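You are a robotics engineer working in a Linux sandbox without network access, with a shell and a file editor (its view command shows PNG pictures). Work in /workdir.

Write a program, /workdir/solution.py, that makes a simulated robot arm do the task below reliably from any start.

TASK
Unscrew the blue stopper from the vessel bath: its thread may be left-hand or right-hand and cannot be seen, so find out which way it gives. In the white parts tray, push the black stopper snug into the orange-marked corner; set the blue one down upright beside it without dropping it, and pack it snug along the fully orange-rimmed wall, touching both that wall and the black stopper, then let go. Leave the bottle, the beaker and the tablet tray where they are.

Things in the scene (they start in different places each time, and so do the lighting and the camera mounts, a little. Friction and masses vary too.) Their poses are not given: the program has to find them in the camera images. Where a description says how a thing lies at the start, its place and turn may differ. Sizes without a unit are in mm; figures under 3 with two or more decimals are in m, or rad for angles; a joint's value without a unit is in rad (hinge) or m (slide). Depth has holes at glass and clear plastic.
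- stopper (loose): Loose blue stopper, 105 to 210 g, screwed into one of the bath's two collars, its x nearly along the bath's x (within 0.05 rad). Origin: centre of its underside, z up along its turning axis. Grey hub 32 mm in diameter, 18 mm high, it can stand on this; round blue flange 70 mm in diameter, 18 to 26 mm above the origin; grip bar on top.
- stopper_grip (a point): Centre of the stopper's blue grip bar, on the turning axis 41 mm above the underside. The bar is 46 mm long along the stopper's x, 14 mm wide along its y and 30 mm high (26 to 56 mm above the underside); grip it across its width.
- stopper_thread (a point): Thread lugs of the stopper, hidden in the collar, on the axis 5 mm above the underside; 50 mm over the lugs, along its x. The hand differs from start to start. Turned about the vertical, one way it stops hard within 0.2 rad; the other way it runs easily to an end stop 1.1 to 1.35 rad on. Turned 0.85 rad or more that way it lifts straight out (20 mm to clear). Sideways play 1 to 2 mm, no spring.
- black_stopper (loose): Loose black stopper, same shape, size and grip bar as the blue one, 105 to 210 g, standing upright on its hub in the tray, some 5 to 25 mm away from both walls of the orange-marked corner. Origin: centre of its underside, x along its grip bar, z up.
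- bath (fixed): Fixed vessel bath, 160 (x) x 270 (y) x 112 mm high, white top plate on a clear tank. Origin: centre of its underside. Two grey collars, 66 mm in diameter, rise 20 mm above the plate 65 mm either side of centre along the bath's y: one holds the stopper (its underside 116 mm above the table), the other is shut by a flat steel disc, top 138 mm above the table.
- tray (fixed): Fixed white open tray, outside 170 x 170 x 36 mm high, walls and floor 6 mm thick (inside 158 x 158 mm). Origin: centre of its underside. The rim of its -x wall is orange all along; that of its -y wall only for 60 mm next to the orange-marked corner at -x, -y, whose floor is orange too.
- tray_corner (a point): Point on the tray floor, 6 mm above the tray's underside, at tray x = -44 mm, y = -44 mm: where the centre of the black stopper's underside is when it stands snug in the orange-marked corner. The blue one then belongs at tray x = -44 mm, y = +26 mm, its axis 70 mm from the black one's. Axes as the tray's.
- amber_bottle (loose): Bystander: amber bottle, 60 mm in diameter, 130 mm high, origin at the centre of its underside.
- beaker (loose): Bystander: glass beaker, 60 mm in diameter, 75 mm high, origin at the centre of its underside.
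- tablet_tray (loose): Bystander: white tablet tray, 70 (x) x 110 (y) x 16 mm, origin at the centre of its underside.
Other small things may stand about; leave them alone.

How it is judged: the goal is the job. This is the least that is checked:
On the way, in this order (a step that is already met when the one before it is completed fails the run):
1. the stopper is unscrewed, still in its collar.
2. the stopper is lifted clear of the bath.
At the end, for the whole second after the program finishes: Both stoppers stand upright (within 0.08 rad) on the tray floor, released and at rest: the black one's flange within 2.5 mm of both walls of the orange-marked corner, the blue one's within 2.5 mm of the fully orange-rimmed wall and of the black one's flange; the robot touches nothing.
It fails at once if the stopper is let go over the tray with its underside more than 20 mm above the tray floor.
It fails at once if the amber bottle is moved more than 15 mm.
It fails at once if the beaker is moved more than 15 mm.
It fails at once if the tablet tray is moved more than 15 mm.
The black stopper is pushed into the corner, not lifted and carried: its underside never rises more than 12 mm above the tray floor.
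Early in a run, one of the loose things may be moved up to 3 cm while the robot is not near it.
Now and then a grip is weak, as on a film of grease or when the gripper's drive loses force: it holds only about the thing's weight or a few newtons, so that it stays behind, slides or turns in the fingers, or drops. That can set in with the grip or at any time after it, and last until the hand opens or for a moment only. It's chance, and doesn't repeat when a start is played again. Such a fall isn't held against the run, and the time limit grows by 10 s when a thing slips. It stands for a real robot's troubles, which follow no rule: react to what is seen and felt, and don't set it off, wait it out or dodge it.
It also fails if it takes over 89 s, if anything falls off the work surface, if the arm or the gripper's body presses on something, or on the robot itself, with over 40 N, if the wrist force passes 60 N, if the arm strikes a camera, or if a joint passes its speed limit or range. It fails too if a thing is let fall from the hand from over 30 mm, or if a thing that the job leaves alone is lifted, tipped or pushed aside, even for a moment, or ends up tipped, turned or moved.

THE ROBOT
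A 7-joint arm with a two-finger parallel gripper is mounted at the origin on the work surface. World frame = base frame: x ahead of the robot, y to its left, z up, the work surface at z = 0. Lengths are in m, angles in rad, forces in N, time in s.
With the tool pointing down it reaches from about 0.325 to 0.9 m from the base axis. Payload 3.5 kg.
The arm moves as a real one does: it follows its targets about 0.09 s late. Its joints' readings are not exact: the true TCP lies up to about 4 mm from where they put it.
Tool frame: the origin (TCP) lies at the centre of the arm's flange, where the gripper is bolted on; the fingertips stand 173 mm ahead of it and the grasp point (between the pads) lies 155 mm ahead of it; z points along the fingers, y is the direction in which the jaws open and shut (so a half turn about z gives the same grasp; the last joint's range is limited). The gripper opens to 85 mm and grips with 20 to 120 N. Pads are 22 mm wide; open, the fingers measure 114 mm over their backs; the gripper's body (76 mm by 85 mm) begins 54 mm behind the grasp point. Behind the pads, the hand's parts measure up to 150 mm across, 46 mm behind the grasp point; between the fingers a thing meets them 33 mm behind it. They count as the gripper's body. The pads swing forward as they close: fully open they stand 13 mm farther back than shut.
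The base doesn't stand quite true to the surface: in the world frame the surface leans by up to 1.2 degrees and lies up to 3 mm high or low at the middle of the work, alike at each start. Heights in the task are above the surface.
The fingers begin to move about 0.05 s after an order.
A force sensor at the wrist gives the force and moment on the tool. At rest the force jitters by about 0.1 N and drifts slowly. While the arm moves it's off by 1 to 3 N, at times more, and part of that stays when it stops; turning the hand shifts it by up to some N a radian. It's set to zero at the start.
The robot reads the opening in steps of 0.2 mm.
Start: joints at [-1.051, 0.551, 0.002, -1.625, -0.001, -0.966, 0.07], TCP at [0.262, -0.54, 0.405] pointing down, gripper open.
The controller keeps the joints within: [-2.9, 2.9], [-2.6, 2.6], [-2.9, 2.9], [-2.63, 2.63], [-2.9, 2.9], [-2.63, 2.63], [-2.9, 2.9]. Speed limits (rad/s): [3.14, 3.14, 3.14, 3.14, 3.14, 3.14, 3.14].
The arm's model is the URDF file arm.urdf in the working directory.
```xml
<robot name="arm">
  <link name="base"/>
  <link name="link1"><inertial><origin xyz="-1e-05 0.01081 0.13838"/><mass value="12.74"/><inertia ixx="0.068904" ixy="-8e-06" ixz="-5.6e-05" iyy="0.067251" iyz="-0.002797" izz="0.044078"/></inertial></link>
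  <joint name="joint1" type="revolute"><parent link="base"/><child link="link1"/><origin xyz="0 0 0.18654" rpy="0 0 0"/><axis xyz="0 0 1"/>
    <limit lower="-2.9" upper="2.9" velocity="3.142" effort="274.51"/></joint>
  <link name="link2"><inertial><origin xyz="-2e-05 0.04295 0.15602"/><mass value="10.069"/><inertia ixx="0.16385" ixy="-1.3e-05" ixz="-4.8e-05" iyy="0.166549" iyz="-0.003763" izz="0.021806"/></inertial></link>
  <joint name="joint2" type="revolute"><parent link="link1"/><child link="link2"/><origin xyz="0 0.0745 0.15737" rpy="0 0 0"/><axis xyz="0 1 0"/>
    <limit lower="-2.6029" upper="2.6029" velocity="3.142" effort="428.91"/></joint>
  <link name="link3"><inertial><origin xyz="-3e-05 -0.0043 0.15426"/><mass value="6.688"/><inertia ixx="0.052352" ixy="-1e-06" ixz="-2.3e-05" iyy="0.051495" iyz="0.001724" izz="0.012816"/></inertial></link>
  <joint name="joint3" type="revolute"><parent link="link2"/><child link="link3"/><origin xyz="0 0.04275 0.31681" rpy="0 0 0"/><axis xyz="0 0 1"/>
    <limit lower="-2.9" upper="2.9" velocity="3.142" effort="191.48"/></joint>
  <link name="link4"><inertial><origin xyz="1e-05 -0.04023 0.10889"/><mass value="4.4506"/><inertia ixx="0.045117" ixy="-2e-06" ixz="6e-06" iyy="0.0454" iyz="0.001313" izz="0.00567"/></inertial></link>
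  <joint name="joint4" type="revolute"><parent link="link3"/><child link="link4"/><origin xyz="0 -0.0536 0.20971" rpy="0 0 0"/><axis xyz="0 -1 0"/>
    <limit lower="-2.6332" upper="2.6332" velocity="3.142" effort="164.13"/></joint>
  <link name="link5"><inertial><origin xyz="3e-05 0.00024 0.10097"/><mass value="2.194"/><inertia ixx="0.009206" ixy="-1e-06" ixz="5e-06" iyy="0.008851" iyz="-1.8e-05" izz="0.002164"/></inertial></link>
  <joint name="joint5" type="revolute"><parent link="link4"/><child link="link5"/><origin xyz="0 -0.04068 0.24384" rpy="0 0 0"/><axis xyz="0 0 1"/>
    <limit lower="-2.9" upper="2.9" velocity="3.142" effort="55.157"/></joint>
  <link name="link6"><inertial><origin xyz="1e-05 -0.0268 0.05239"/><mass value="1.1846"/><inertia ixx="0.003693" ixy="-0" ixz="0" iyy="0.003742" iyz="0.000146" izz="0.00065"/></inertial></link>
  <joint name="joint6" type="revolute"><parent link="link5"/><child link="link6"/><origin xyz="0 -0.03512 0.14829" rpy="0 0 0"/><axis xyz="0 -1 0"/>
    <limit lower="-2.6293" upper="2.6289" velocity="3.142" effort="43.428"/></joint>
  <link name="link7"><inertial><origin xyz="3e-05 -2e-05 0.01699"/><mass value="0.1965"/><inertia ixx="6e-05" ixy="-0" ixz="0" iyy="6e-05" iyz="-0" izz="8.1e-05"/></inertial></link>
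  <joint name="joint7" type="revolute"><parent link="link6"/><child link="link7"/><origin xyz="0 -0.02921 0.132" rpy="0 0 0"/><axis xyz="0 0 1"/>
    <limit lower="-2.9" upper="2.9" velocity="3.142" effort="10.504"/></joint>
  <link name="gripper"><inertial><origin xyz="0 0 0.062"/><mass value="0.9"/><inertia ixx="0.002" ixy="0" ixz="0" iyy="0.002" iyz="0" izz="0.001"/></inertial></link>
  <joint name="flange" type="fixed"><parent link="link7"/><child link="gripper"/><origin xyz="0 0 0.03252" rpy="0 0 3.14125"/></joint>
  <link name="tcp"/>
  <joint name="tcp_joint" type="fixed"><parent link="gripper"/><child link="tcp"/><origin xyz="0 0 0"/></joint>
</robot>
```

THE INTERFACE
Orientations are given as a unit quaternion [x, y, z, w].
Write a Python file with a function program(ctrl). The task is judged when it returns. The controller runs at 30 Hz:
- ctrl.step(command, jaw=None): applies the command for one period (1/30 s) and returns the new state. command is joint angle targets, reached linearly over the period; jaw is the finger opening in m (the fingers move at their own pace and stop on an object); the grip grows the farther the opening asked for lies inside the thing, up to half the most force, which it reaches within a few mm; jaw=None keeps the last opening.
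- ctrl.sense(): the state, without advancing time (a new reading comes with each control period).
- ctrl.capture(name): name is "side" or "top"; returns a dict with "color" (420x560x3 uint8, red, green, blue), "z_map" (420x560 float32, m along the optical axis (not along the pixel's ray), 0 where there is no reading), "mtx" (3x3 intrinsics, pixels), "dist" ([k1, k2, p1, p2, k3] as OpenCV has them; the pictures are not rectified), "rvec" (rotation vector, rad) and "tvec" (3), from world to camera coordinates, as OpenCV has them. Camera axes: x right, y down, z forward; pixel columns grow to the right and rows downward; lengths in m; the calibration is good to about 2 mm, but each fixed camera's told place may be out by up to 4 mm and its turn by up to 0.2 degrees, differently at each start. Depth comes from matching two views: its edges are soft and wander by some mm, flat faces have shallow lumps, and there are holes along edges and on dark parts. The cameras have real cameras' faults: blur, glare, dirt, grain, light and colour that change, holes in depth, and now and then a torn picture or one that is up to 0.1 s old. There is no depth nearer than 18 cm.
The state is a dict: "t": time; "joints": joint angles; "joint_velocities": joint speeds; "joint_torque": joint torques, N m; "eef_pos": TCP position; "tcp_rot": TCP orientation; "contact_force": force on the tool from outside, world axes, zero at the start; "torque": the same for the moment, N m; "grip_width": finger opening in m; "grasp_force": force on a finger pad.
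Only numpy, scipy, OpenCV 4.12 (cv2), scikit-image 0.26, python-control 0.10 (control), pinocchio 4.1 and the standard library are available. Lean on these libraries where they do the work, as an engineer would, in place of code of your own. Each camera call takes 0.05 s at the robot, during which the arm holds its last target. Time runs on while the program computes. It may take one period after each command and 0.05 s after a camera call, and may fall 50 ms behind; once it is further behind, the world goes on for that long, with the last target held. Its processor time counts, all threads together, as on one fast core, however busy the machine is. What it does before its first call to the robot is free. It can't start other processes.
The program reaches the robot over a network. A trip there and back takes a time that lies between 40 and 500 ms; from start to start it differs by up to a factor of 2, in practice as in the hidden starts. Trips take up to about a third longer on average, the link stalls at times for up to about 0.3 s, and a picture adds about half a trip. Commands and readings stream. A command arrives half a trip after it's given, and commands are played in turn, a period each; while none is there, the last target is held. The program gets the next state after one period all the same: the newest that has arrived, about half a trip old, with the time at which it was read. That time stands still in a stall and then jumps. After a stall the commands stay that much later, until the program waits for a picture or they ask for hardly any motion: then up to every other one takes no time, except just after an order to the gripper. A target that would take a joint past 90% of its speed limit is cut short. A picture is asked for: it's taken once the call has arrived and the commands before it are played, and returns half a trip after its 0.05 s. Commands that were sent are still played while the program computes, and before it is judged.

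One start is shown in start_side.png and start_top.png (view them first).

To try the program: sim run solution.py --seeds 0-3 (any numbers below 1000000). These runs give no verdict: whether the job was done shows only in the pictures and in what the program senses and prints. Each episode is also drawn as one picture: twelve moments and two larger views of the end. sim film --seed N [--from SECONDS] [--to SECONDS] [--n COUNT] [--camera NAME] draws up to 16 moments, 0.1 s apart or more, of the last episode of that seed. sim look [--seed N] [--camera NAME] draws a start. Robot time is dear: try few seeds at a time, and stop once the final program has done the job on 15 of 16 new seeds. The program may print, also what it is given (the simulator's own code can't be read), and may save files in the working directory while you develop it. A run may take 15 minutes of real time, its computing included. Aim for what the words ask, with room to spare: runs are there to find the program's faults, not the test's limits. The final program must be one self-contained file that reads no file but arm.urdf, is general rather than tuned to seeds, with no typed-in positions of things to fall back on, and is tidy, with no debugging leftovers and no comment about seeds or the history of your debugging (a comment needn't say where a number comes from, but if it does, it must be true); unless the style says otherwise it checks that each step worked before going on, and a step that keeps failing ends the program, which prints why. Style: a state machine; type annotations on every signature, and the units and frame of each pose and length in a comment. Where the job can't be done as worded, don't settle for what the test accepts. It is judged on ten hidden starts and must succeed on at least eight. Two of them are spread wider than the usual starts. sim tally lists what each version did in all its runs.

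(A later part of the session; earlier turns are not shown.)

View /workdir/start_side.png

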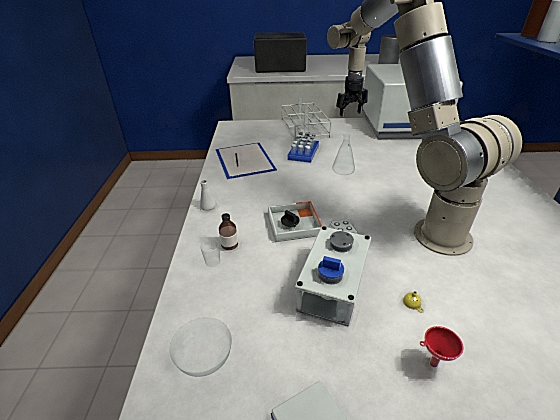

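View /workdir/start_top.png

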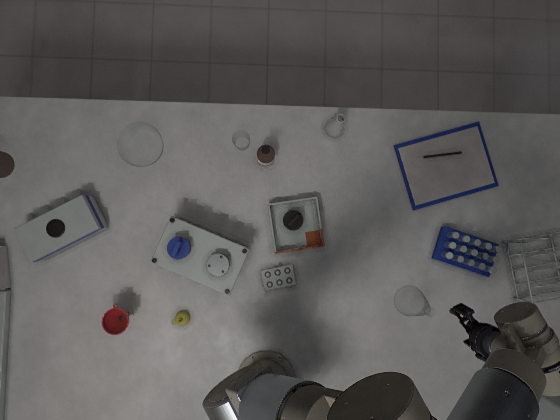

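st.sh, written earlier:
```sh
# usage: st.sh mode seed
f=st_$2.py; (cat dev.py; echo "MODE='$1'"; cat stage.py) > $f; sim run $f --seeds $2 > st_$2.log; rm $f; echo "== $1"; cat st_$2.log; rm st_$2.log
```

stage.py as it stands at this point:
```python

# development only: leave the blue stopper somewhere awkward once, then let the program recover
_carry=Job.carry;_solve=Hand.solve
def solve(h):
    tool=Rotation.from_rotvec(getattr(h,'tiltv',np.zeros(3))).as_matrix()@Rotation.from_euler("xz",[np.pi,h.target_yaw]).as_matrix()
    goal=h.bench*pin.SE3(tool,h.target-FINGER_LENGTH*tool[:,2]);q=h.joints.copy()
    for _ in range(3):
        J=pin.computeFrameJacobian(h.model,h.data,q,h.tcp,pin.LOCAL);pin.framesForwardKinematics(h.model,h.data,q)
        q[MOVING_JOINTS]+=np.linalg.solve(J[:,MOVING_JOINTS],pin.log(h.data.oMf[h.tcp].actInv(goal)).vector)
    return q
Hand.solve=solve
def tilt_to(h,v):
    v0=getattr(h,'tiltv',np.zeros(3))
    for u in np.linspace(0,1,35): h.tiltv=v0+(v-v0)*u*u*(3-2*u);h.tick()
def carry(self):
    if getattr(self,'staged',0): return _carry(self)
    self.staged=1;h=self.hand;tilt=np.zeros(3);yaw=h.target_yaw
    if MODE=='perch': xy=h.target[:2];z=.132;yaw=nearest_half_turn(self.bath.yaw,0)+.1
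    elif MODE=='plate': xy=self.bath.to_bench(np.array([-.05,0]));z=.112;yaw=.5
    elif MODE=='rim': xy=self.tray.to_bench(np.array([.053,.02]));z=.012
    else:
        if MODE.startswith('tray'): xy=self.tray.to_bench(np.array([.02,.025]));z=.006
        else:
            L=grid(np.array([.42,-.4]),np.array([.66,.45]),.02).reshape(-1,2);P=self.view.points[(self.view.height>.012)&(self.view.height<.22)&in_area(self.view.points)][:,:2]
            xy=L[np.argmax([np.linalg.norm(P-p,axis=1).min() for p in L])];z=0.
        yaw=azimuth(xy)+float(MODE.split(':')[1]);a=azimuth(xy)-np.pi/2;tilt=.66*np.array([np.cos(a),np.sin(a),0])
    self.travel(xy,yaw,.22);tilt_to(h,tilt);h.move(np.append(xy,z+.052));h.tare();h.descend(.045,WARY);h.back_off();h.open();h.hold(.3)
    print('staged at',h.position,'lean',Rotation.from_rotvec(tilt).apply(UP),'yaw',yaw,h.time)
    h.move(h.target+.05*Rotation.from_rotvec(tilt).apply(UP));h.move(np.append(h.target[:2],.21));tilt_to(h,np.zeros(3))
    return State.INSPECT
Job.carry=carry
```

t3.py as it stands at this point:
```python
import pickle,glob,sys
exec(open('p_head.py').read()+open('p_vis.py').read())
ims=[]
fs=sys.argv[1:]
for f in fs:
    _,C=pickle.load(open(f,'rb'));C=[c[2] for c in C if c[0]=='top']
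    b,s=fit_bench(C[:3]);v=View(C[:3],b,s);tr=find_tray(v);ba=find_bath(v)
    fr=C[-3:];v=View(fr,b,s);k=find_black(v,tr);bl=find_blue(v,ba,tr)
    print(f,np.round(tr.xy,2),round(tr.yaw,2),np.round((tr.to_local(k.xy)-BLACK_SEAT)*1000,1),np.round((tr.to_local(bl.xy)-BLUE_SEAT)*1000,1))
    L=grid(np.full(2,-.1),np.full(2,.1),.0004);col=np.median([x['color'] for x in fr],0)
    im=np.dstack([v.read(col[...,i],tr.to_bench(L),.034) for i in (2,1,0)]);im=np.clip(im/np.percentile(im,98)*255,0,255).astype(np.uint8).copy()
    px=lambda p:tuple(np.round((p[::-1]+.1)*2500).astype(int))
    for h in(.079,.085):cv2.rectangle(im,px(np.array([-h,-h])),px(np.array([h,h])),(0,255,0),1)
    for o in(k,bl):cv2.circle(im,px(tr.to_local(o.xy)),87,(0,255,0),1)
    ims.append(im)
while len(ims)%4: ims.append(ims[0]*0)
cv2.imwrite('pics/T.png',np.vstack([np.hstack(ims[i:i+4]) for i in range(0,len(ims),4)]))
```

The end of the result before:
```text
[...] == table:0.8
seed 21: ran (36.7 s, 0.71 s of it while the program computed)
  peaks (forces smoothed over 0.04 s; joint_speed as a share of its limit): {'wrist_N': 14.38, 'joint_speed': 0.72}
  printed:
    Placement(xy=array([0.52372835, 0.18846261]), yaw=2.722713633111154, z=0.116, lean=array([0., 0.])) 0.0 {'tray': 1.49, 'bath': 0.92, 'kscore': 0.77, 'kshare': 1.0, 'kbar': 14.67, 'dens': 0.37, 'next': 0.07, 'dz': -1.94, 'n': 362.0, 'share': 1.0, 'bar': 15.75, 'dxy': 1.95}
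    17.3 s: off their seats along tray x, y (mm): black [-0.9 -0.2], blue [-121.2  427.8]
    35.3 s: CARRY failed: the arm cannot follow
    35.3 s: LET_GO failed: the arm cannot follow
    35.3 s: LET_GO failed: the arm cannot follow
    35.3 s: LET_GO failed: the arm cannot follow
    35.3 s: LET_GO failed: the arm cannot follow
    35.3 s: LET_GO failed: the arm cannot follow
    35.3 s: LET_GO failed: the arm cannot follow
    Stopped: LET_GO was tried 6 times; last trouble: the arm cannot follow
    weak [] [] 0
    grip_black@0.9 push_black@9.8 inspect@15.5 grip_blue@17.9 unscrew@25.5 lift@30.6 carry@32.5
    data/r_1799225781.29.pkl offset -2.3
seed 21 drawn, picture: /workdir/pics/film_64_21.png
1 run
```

```bash
cd /workdir; sed -i 's/a=azimuth(xy)-np.pi\/2/a=azimuth(xy)+np.pi\/2/' stage.py; sed -i 's/bl=find_blue(v,ba,tr)/bl=find_blue(v,cl,ba,tr)/; s/ba=find_bath(v)$/ba=find_bath(v);cl=blue_clutter(v)/' t3.py; python3 t3.py data/r_1799225726.15.pkl old/r_17992251* old/r_17992252[01]*; sh st.sh table:0.8 21
```

View /workdir/pics/T.png

```text
data/r_1799225726.15.pkl [ 0.48 -0.29] 0.13 [-2.1 -2.6] [0.1 0.5]
old/r_1799225126.68.pkl [ 0.63 -0.18] 0.24 [-1.1 -0.8] [-0.7 -0.1]
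old/r_1799225127.04.pkl [ 0.57 -0.24] 5.99 [-0.3 -0.9] [-0.7 -0.5]
old/r_1799225128.16.pkl [ 0.68 -0.14] 0.02 [-1.  -1.3] [-0.2 -0.5]
old/r_1799225130.94.pkl [ 0.61 -0.34] 6.2 [-0.7  0. ] [-0.8  0.1]
old/r_1799225206.78.pkl [ 0.63 -0.19] 6.03 [-1.  -1.6] [-0.4 -0.1]
old/r_1799225209.67.pkl [ 0.52 -0.19] 0.16 [ 0.2 -0.1] [-0.1 -0.5]
old/r_1799225210.44.pkl [ 0.66 -0.11] 0.11 [-1.  -1.7] [-0.3  0. ]
old/r_1799225210.99.pkl [ 0.62 -0.1 ] 0.15 [-0.8 -0.3] [-0.3  0.2]
== table:0.8
seed 21: ran (81.49 s, 1.31 s of it while the program computed)
  peaks (forces smoothed over 0.04 s; joint_speed as a share of its limit): {'wrist_N': 13.99, 'joint_speed': 0.72}
  printed:
    Placement(xy=array([0.52374218, 0.18847196]), yaw=2.722713633111154, z=0.116, lean=array([0., 0.])) 0.0 {'tray': 1.49, 'bath': 0.92, 'kscore': 0.78, 'kshare': 1.0, 'kbar': 13.6, 'dens': 0.37, 'next': 0.08, 'dz': -2.24, 'n': 363.0, 'share': 1.0, 'bar': 15.72, 'dxy': 1.83}
    17.2 s: off their seats along tray x, y (mm): black [-1.  -0.2], blue [-121.2  427.8]
    staged at [ 0.51995484 -0.04015994  0.03096415] lean [ 0.61131091 -0.04702392  0.78999223] yaw 0.7232281087302226 39.5583
    Placement(xy=array([ 0.49940987, -0.03567112]), yaw=0.9786368330440719, z=np.float64(0.011036618687732001), lean=array([ 0.72572886, -0.2187417 ])) 0.8602072759121946 {'tray': 1.49, 'bath': 0.92, 'kscore': 0.79, 'kshare': 0.88, 'kbar': 14.2, 'dens': 0.33, 'next': 0.08, 'dz': 11.38, 'n': 236.0, 'share': 0.48, 'bar': 6.78, 'dxy': 7.04, 'cost': 1.92}
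    Placement(xy=array([ 0.50517751, -0.0397922 ]), yaw=0.7330382858376184, z=0.0, lean=array([0., 0.])) 0.0 {'tray': 1.49, 'bath': 0.92, 'kscore': 0.79, 'kshare': 0.88, 'kbar': 14.2, 'dens': 0.35, 'next': 0.07, 'dz': -2.73, 'n': 284.0, 'share': 1.0, 'bar': 13.26, 'dxy': 0.43, 'cost': 1.92}
    55.5 s: off their seats along tray x, y (mm): black [-1.  -0.2], blue [-108.1  199.1]
    Placement(xy=array([ 0.58477039, -0.25199473]), yaw=2.9321531433504737, z=0.006, lean=array([0., 0.])) 0.0 {'tray': 1.49, 'bath': 0.92, 'kscore': 0.79, 'kshare': 0.91, 'kbar': 13.89, 'dens': 0.35, 'next': 0.07, 'dz': -1.41, 'n': 290.0, 'share': 0.97, 'bar': 14.98, 'dxy': 1.7, 'cost': 1.92}
    79.5 s: off their seats along tray x, y (mm): black [-1.  -0.3], blue [-0.1 -0.1]
    Done: both stoppers are seen snug in the tray.
    weak [] [] 0
    grip_black@0.8 push_black@9.9 inspect@15.4 grip_blue@17.9 unscrew@25.6 lift@30.7 carry@32.7 inspect@42.1 right_blue@44.3 inspect@54.1 grip_blue@56.1 lift@64.7 carry@67.5 set_down@68.6 pack_blue@73.2 inspect@77.6
    data/r_1799225931.98.pkl offset -2.3
seed 21 drawn, picture: /workdir/pics/film_65_21.png
1 run
```

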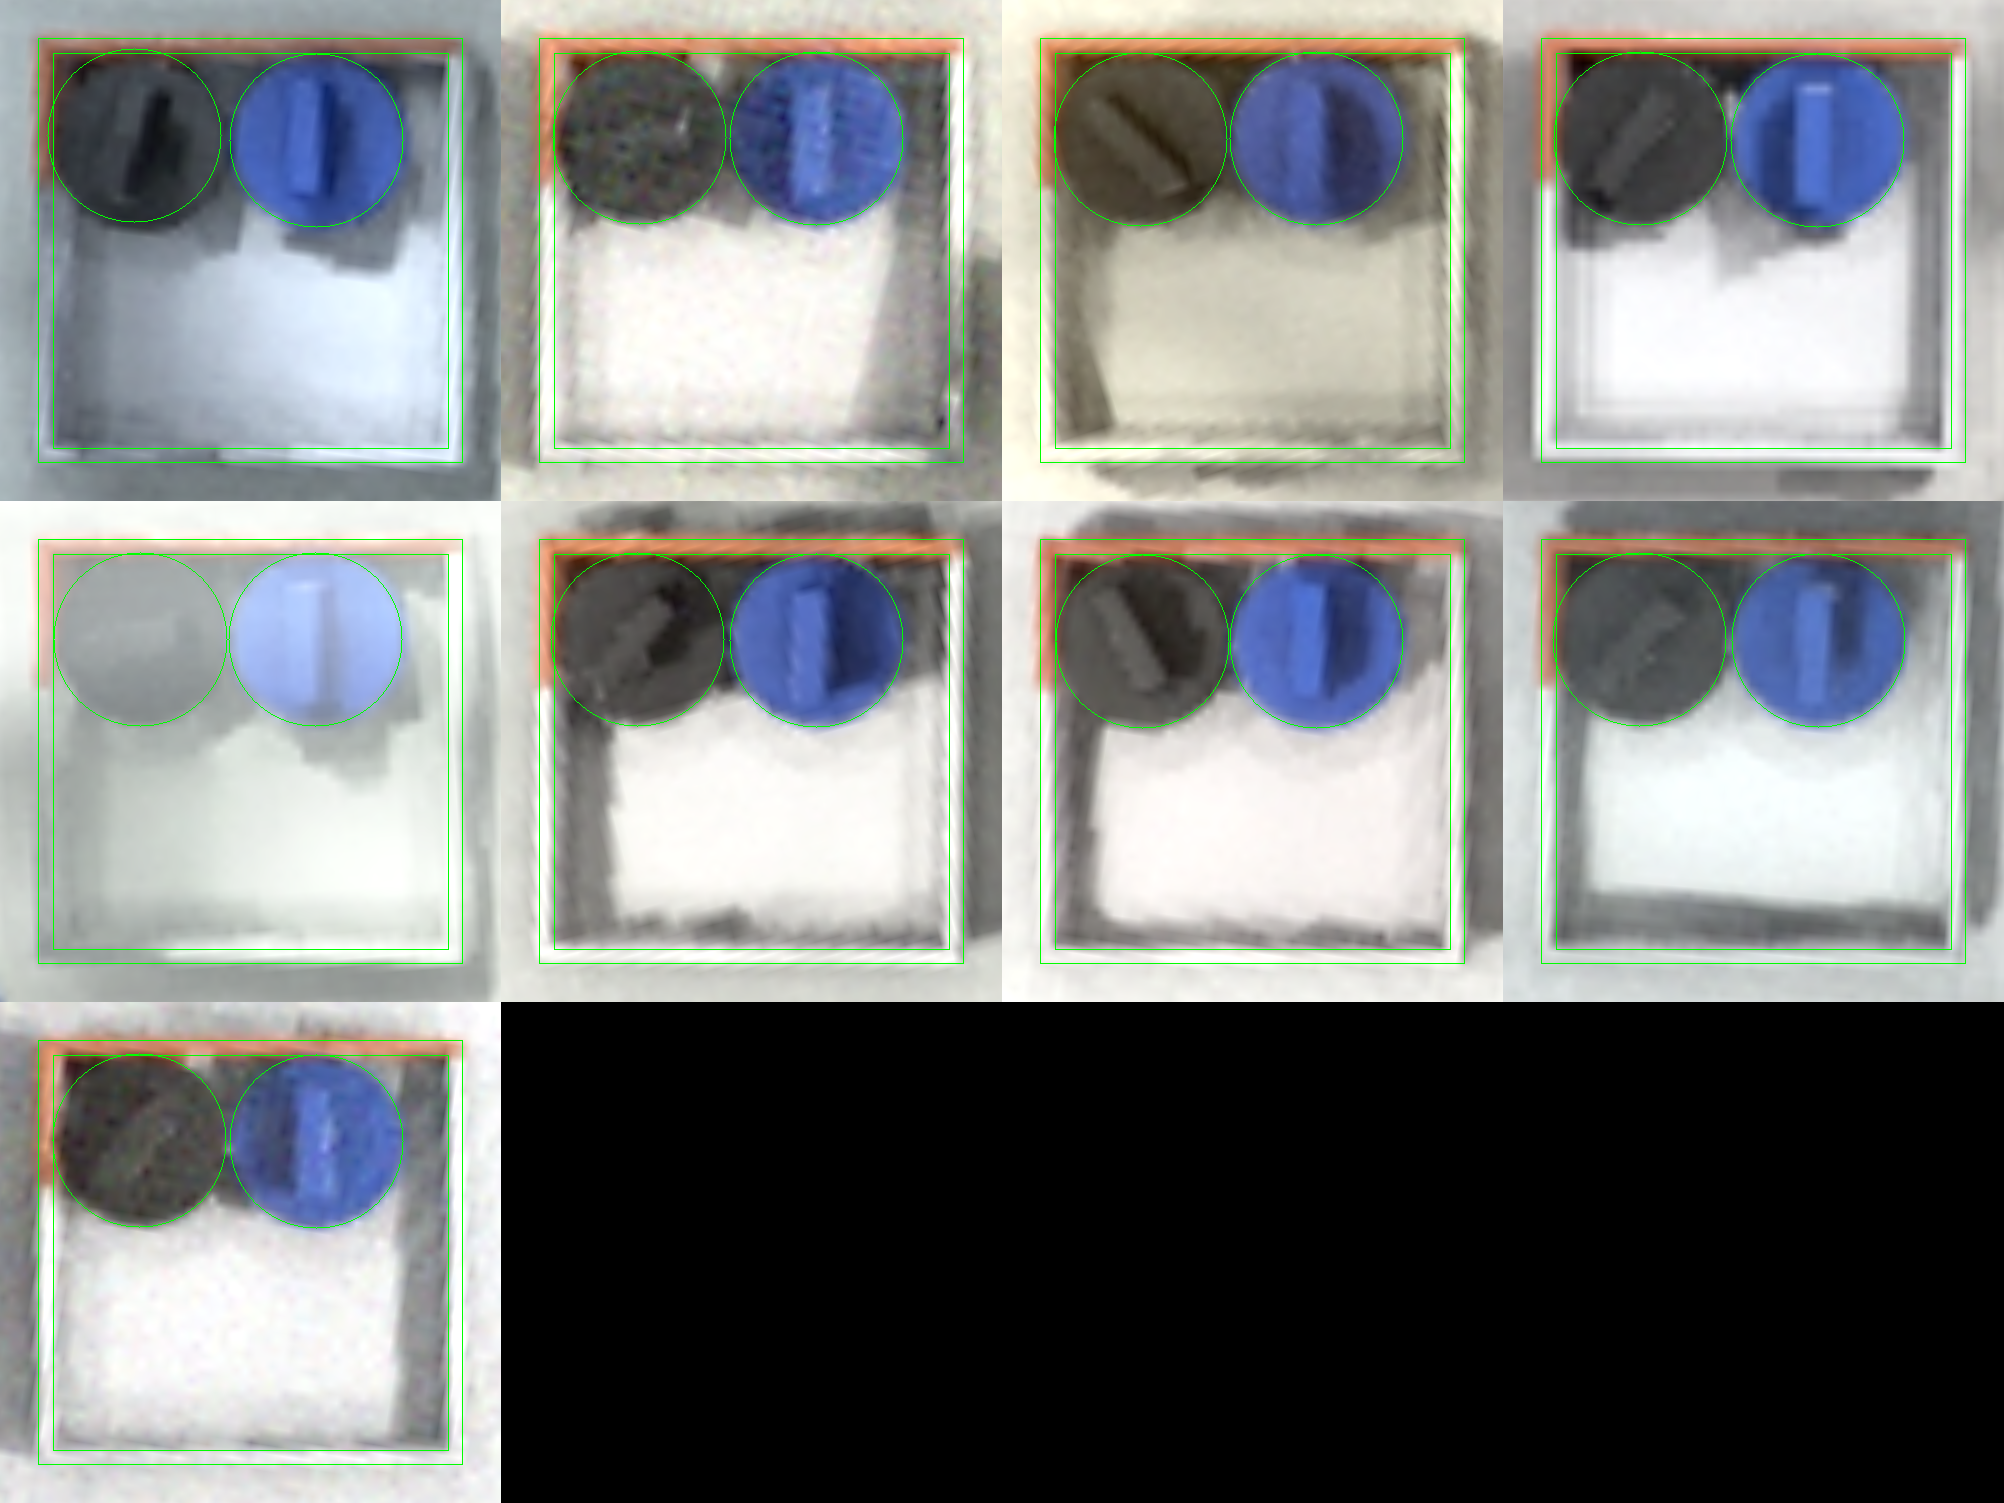

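```bash
cd /workdir; cat >> stage.py <<'E'
if MODE=='weak':
    Job.carry=_carry;_firm=Hand.firm.fget;_o=Hand.open
    def firm(h):
        if h.aloft and h.position[2]>.2 and not getattr(h,'faked',0): h.faked=1;return False
        return _firm(h)
    Hand.firm=property(firm)
E
sh st.sh rim 22 | cut -c1-420; sh st.sh tray:0 23| cut -c1-420; sh st.sh weak 24| cut -c1-420
```

```text
== rim
seed 22: ran (80.66 s, 1.12 s of it while the program computed)
  peaks (forces smoothed over 0.04 s; joint_speed as a share of its limit): {'wrist_N': 24.8, 'joint_speed': 0.61}
  printed:
    10.7 s: PUSH_BLACK failed: the grip is weak (19 N, opening 14 mm)
    Placement(xy=array([0.66010211, 0.09899973]), yaw=0.15707963267948966, z=0.116, lean=array([0., 0.])) 0.0 {'tray': 1.39, 'bath': 0.95, 'kscore': 0.76, 'kshare': 0.98, 'kbar': 14.86, 'dens': 0.37, 'next': 0.07, 'dz': -0.73, 'n': 357.0, 'share': 1.0, 'bar': 15.23, 'dxy': 2.52}
    19.1 s: off their seats along tray x, y (mm): black [-0.6 -0. ], blue [233.5 286.4]
    staged at [ 0.55394688 -0.2061353   0.0466901 ] lean [0. 0. 1.] yaw -1.0458924419598332 41.975
    Placement(xy=array([ 0.55835309, -0.20952341]), yaw=2.251474735072685, z=0.006, lean=array([0., 0.])) 0.0 {'tray': 1.39, 'bath': 0.95, 'kscore': 0.69, 'kshare': 0.88, 'kbar': 13.72, 'dens': 0.36, 'next': 0.06, 'dz': 4.29, 'n': 297.0, 'share': 0.88, 'bar': 14.22, 'dxy': 2.18}
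    45.5 s: off their seats along tray x, y (mm): black [-0.6 -0.1], blue [100.7 -10.1]
    Placement(xy=array([ 0.46111669, -0.20950846]), yaw=2.199114857512855, z=0.006, lean=array([0., 0.])) 0.0 {'tray': 1.39, 'bath': 0.95, 'kscore': 0.69, 'kshare': 0.86, 'kbar': 13.34, 'dens': 0.36, 'next': 0.07, 'dz': -0.5, 'n': 310.0, 'share': 0.89, 'bar': 13.75, 'dxy': 1.66}
    65.4 s: off their seats along tray x, y (mm): black [-0.6 -0.2], blue [ 4.  -0.2]
    Placement(xy=array([ 0.45711645, -0.20964081]), yaw=1.9896753472735358, z=0.006, lean=array([0., 0.])) 0.0 {'tray': 1.39, 'bath': 0.95, 'kscore': 0.63, 'kshare': 0.78, 'kbar': 13.68, 'dens': 0.36, 'next': 0.07, 'dz': 0.64, 'n': 307.0, 'share': 0.98, 'bar': 13.32, 'dxy': 2.66}
    78.7 s: off their seats along tray x, y (mm): black [-0.8 -0.3], blue [-0.   0.1]
    Done: both stoppers are seen snug in the tray.
    weak [('push_black', np.float64(10.7), 19)] [('regrip', np.float64(10.7), 6)] 2
    grip_black@0.8 push_black@10.7 regrip@10.7 push_black@12.3 inspect@17.3 grip_blue@19.9 unscrew@27.4 lift@33.4 carry@35.3 inspect@44.4 grip_blue@46.5 pack_blue@53.8 inspect@63.5 grip_blue@66.2 pack_blue@74.7 inspect@76.7
    data/r_1799226073.09.pkl offset -2.1
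seed 22 drawn, picture: /workdir/pics/film_66_22.png
1 run
== tray:0
seed 23: ran (62.35 s, 0.85 s of it while the program computed)
  peaks (forces smoothed over 0.04 s; joint_speed as a share of its limit): {'wrist_N': 14.06, 'joint_speed': 0.71}
  printed:
    Placement(xy=array([0.63426335, 0.29731383]), yaw=2.722713633111154, z=0.116, lean=array([0., 0.])) 0.0 {'tray': 1.25, 'bath': 0.94, 'kscore': 0.72, 'kshare': 1.0, 'kbar': 14.26, 'dens': 0.37, 'next': 0.05, 'dz': -1.44, 'n': 336.0, 'share': 1.0, 'bar': 12.84, 'dxy': 2.6}
    19.7 s: off their seats along tray x, y (mm): black [0.4 0.3], blue [309.  469.7]
    staged at [ 0.51717662 -0.22040328  0.03876373] lean [ 0.56410341 -0.24020745  0.78999223] yaw -0.40256640413189415 41.7167
    Placement(xy=array([ 0.48365365, -0.21628879]), yaw=2.827433388230814, z=0.006, lean=array([0., 0.])) 0.0 {'tray': 1.25, 'bath': 0.94, 'kscore': 0.65, 'kshare': 0.66, 'kbar': 14.4, 'dens': 0.35, 'next': 0.04, 'dz': -1.85, 'n': 278.0, 'share': 1.0, 'bar': 14.84, 'dxy': 1.93}
    45.4 s: off their seats along tray x, y (mm): black [ 0.5 -0. ], blue [32.4 11.5]
    Placement(xy=array([ 0.45556344, -0.23620235]), yaw=2.827433388230814, z=0.006, lean=array([0., 0.])) 0.0 {'tray': 1.25, 'bath': 0.94, 'kscore': 0.66, 'kshare': 0.67, 'kbar': 13.97, 'dens': 0.35, 'next': 0.04, 'dz': -0.26, 'n': 279.0, 'share': 1.0, 'bar': 14.51, 'dxy': 2.66}
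    60.5 s: off their seats along tray x, y (mm): black [ 0.4 -0.1], blue [ 0.2 -0.6]
    Done: both stoppers are seen snug in the tray.
    weak [] [] 0
    grip_black@0.7 push_black@11.2 inspect@17.9 grip_blue@20.2 unscrew@28.1 lift@32.6 carry@34.4 inspect@44.2 grip_blue@46.0 pack_blue@54.3 inspect@58.5
    data/r_1799226161.24.pkl offset -2.4
seed 23 drawn, picture: /workdir/pics/film_67_23.png
1 run
== weak
seed 24: ran (85.33 s, 0.99 s of it while the program computed)
  peaks (forces smoothed over 0.04 s; joint_speed as a share of its limit): {'wrist_N': 27.29, 'joint_speed': 0.46}
  printed:
    10.7 s: PUSH_BLACK failed: the grip is weak (26 N, opening 14 mm)
    Placement(xy=array([0.45869105, 0.31959502]), yaw=0.0, z=0.116, lean=array([0., 0.])) 0.0 {'tray': 1.34, 'bath': 0.96, 'kscore': 0.83, 'kshare': 0.94, 'kbar': 13.25, 'dens': 0.37, 'next': 0.08, 'dz': -0.13, 'n': 347.0, 'share': 0.98, 'bar': 11.82, 'dxy': 3.57}
    19.0 s: off their seats along tray x, y (mm): black [-1.1  0.1], blue [-181.9  509.9]
    35.0 s: LIFT failed: the grip is too weak to carry the stopper
    Placement(xy=array([0.45981556, 0.31905976]), yaw=1.9373154697137058, z=0.116, lean=array([0., 0.])) 0.0 {'tray': 1.34, 'bath': 0.96, 'kscore': 0.82, 'kshare': 0.89, 'kbar': 12.99, 'dens': 0.37, 'next': 0.07, 'dz': -2.95, 'n': 351.0, 'share': 1.0, 'bar': 16.35, 'dxy': 2.06}
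    42.0 s: off their seats along tray x, y (mm): black [-1.3  0.2], blue [-180.6  509.6]
    52.4 s: LIFT failed: the grip is too weak to carry the stopper
    Placement(xy=array([0.45713514, 0.31999062]), yaw=1.9896753472735358, z=0.116, lean=array([0., 0.])) 0.0 {'tray': 1.34, 'bath': 0.96, 'kscore': 0.82, 'kshare': 0.89, 'kbar': 12.54, 'dens': 0.37, 'next': 0.08, 'dz': -3.39, 'n': 351.0, 'share': 1.0, 'bar': 14.69, 'dxy': 2.05}
    57.9 s: off their seats along tray x, y (mm): black [-1.2  0.1], blue [-183.5  509.8]
    Placement(xy=array([ 0.50167186, -0.21923494]), yaw=2.827433388230814, z=0.006, lean=array([0., 0.])) 0.0 {'tray': 1.34, 'bath': 0.96, 'kscore': 0.83, 'kshare': 0.89, 'kbar': 13.25, 'dens': 0.36, 'next': 0.05, 'dz': -0.58, 'n': 293.0, 'share': 0.97, 'bar': 14.41, 'dxy': 2.26}
    83.4 s: off their seats along tray x, y (mm): black [-1.1  0.1], blue [-0.7  0.6]
    Done: both stoppers are seen snug in the tray.
    weak [('push_black', np.float64(10.7), 26)] [('let_go', np.float64(55.0), 14)] 105
    grip_black@0.9 push_black@9.8 regrip@10.8 push_black@12.5 inspect@17.2 grip_blue@19.6 unscrew@27.7 lift@33.1 let_go@35.0 inspect@39.5 grip_blue@42.6 unscrew@50.3 lift@51.3 let_go@52.4 inspect@55.3 grip_blue@58.5 unscrew@67.6 lift@68.5 carry@70.3 set_down@72.8 pack_blue@77.1 inspect@81.5
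    data/r_1799226294.06.pkl offset -2.2
seed 24 drawn, picture: /workdir/pics/film_68_24.png
1 run
```

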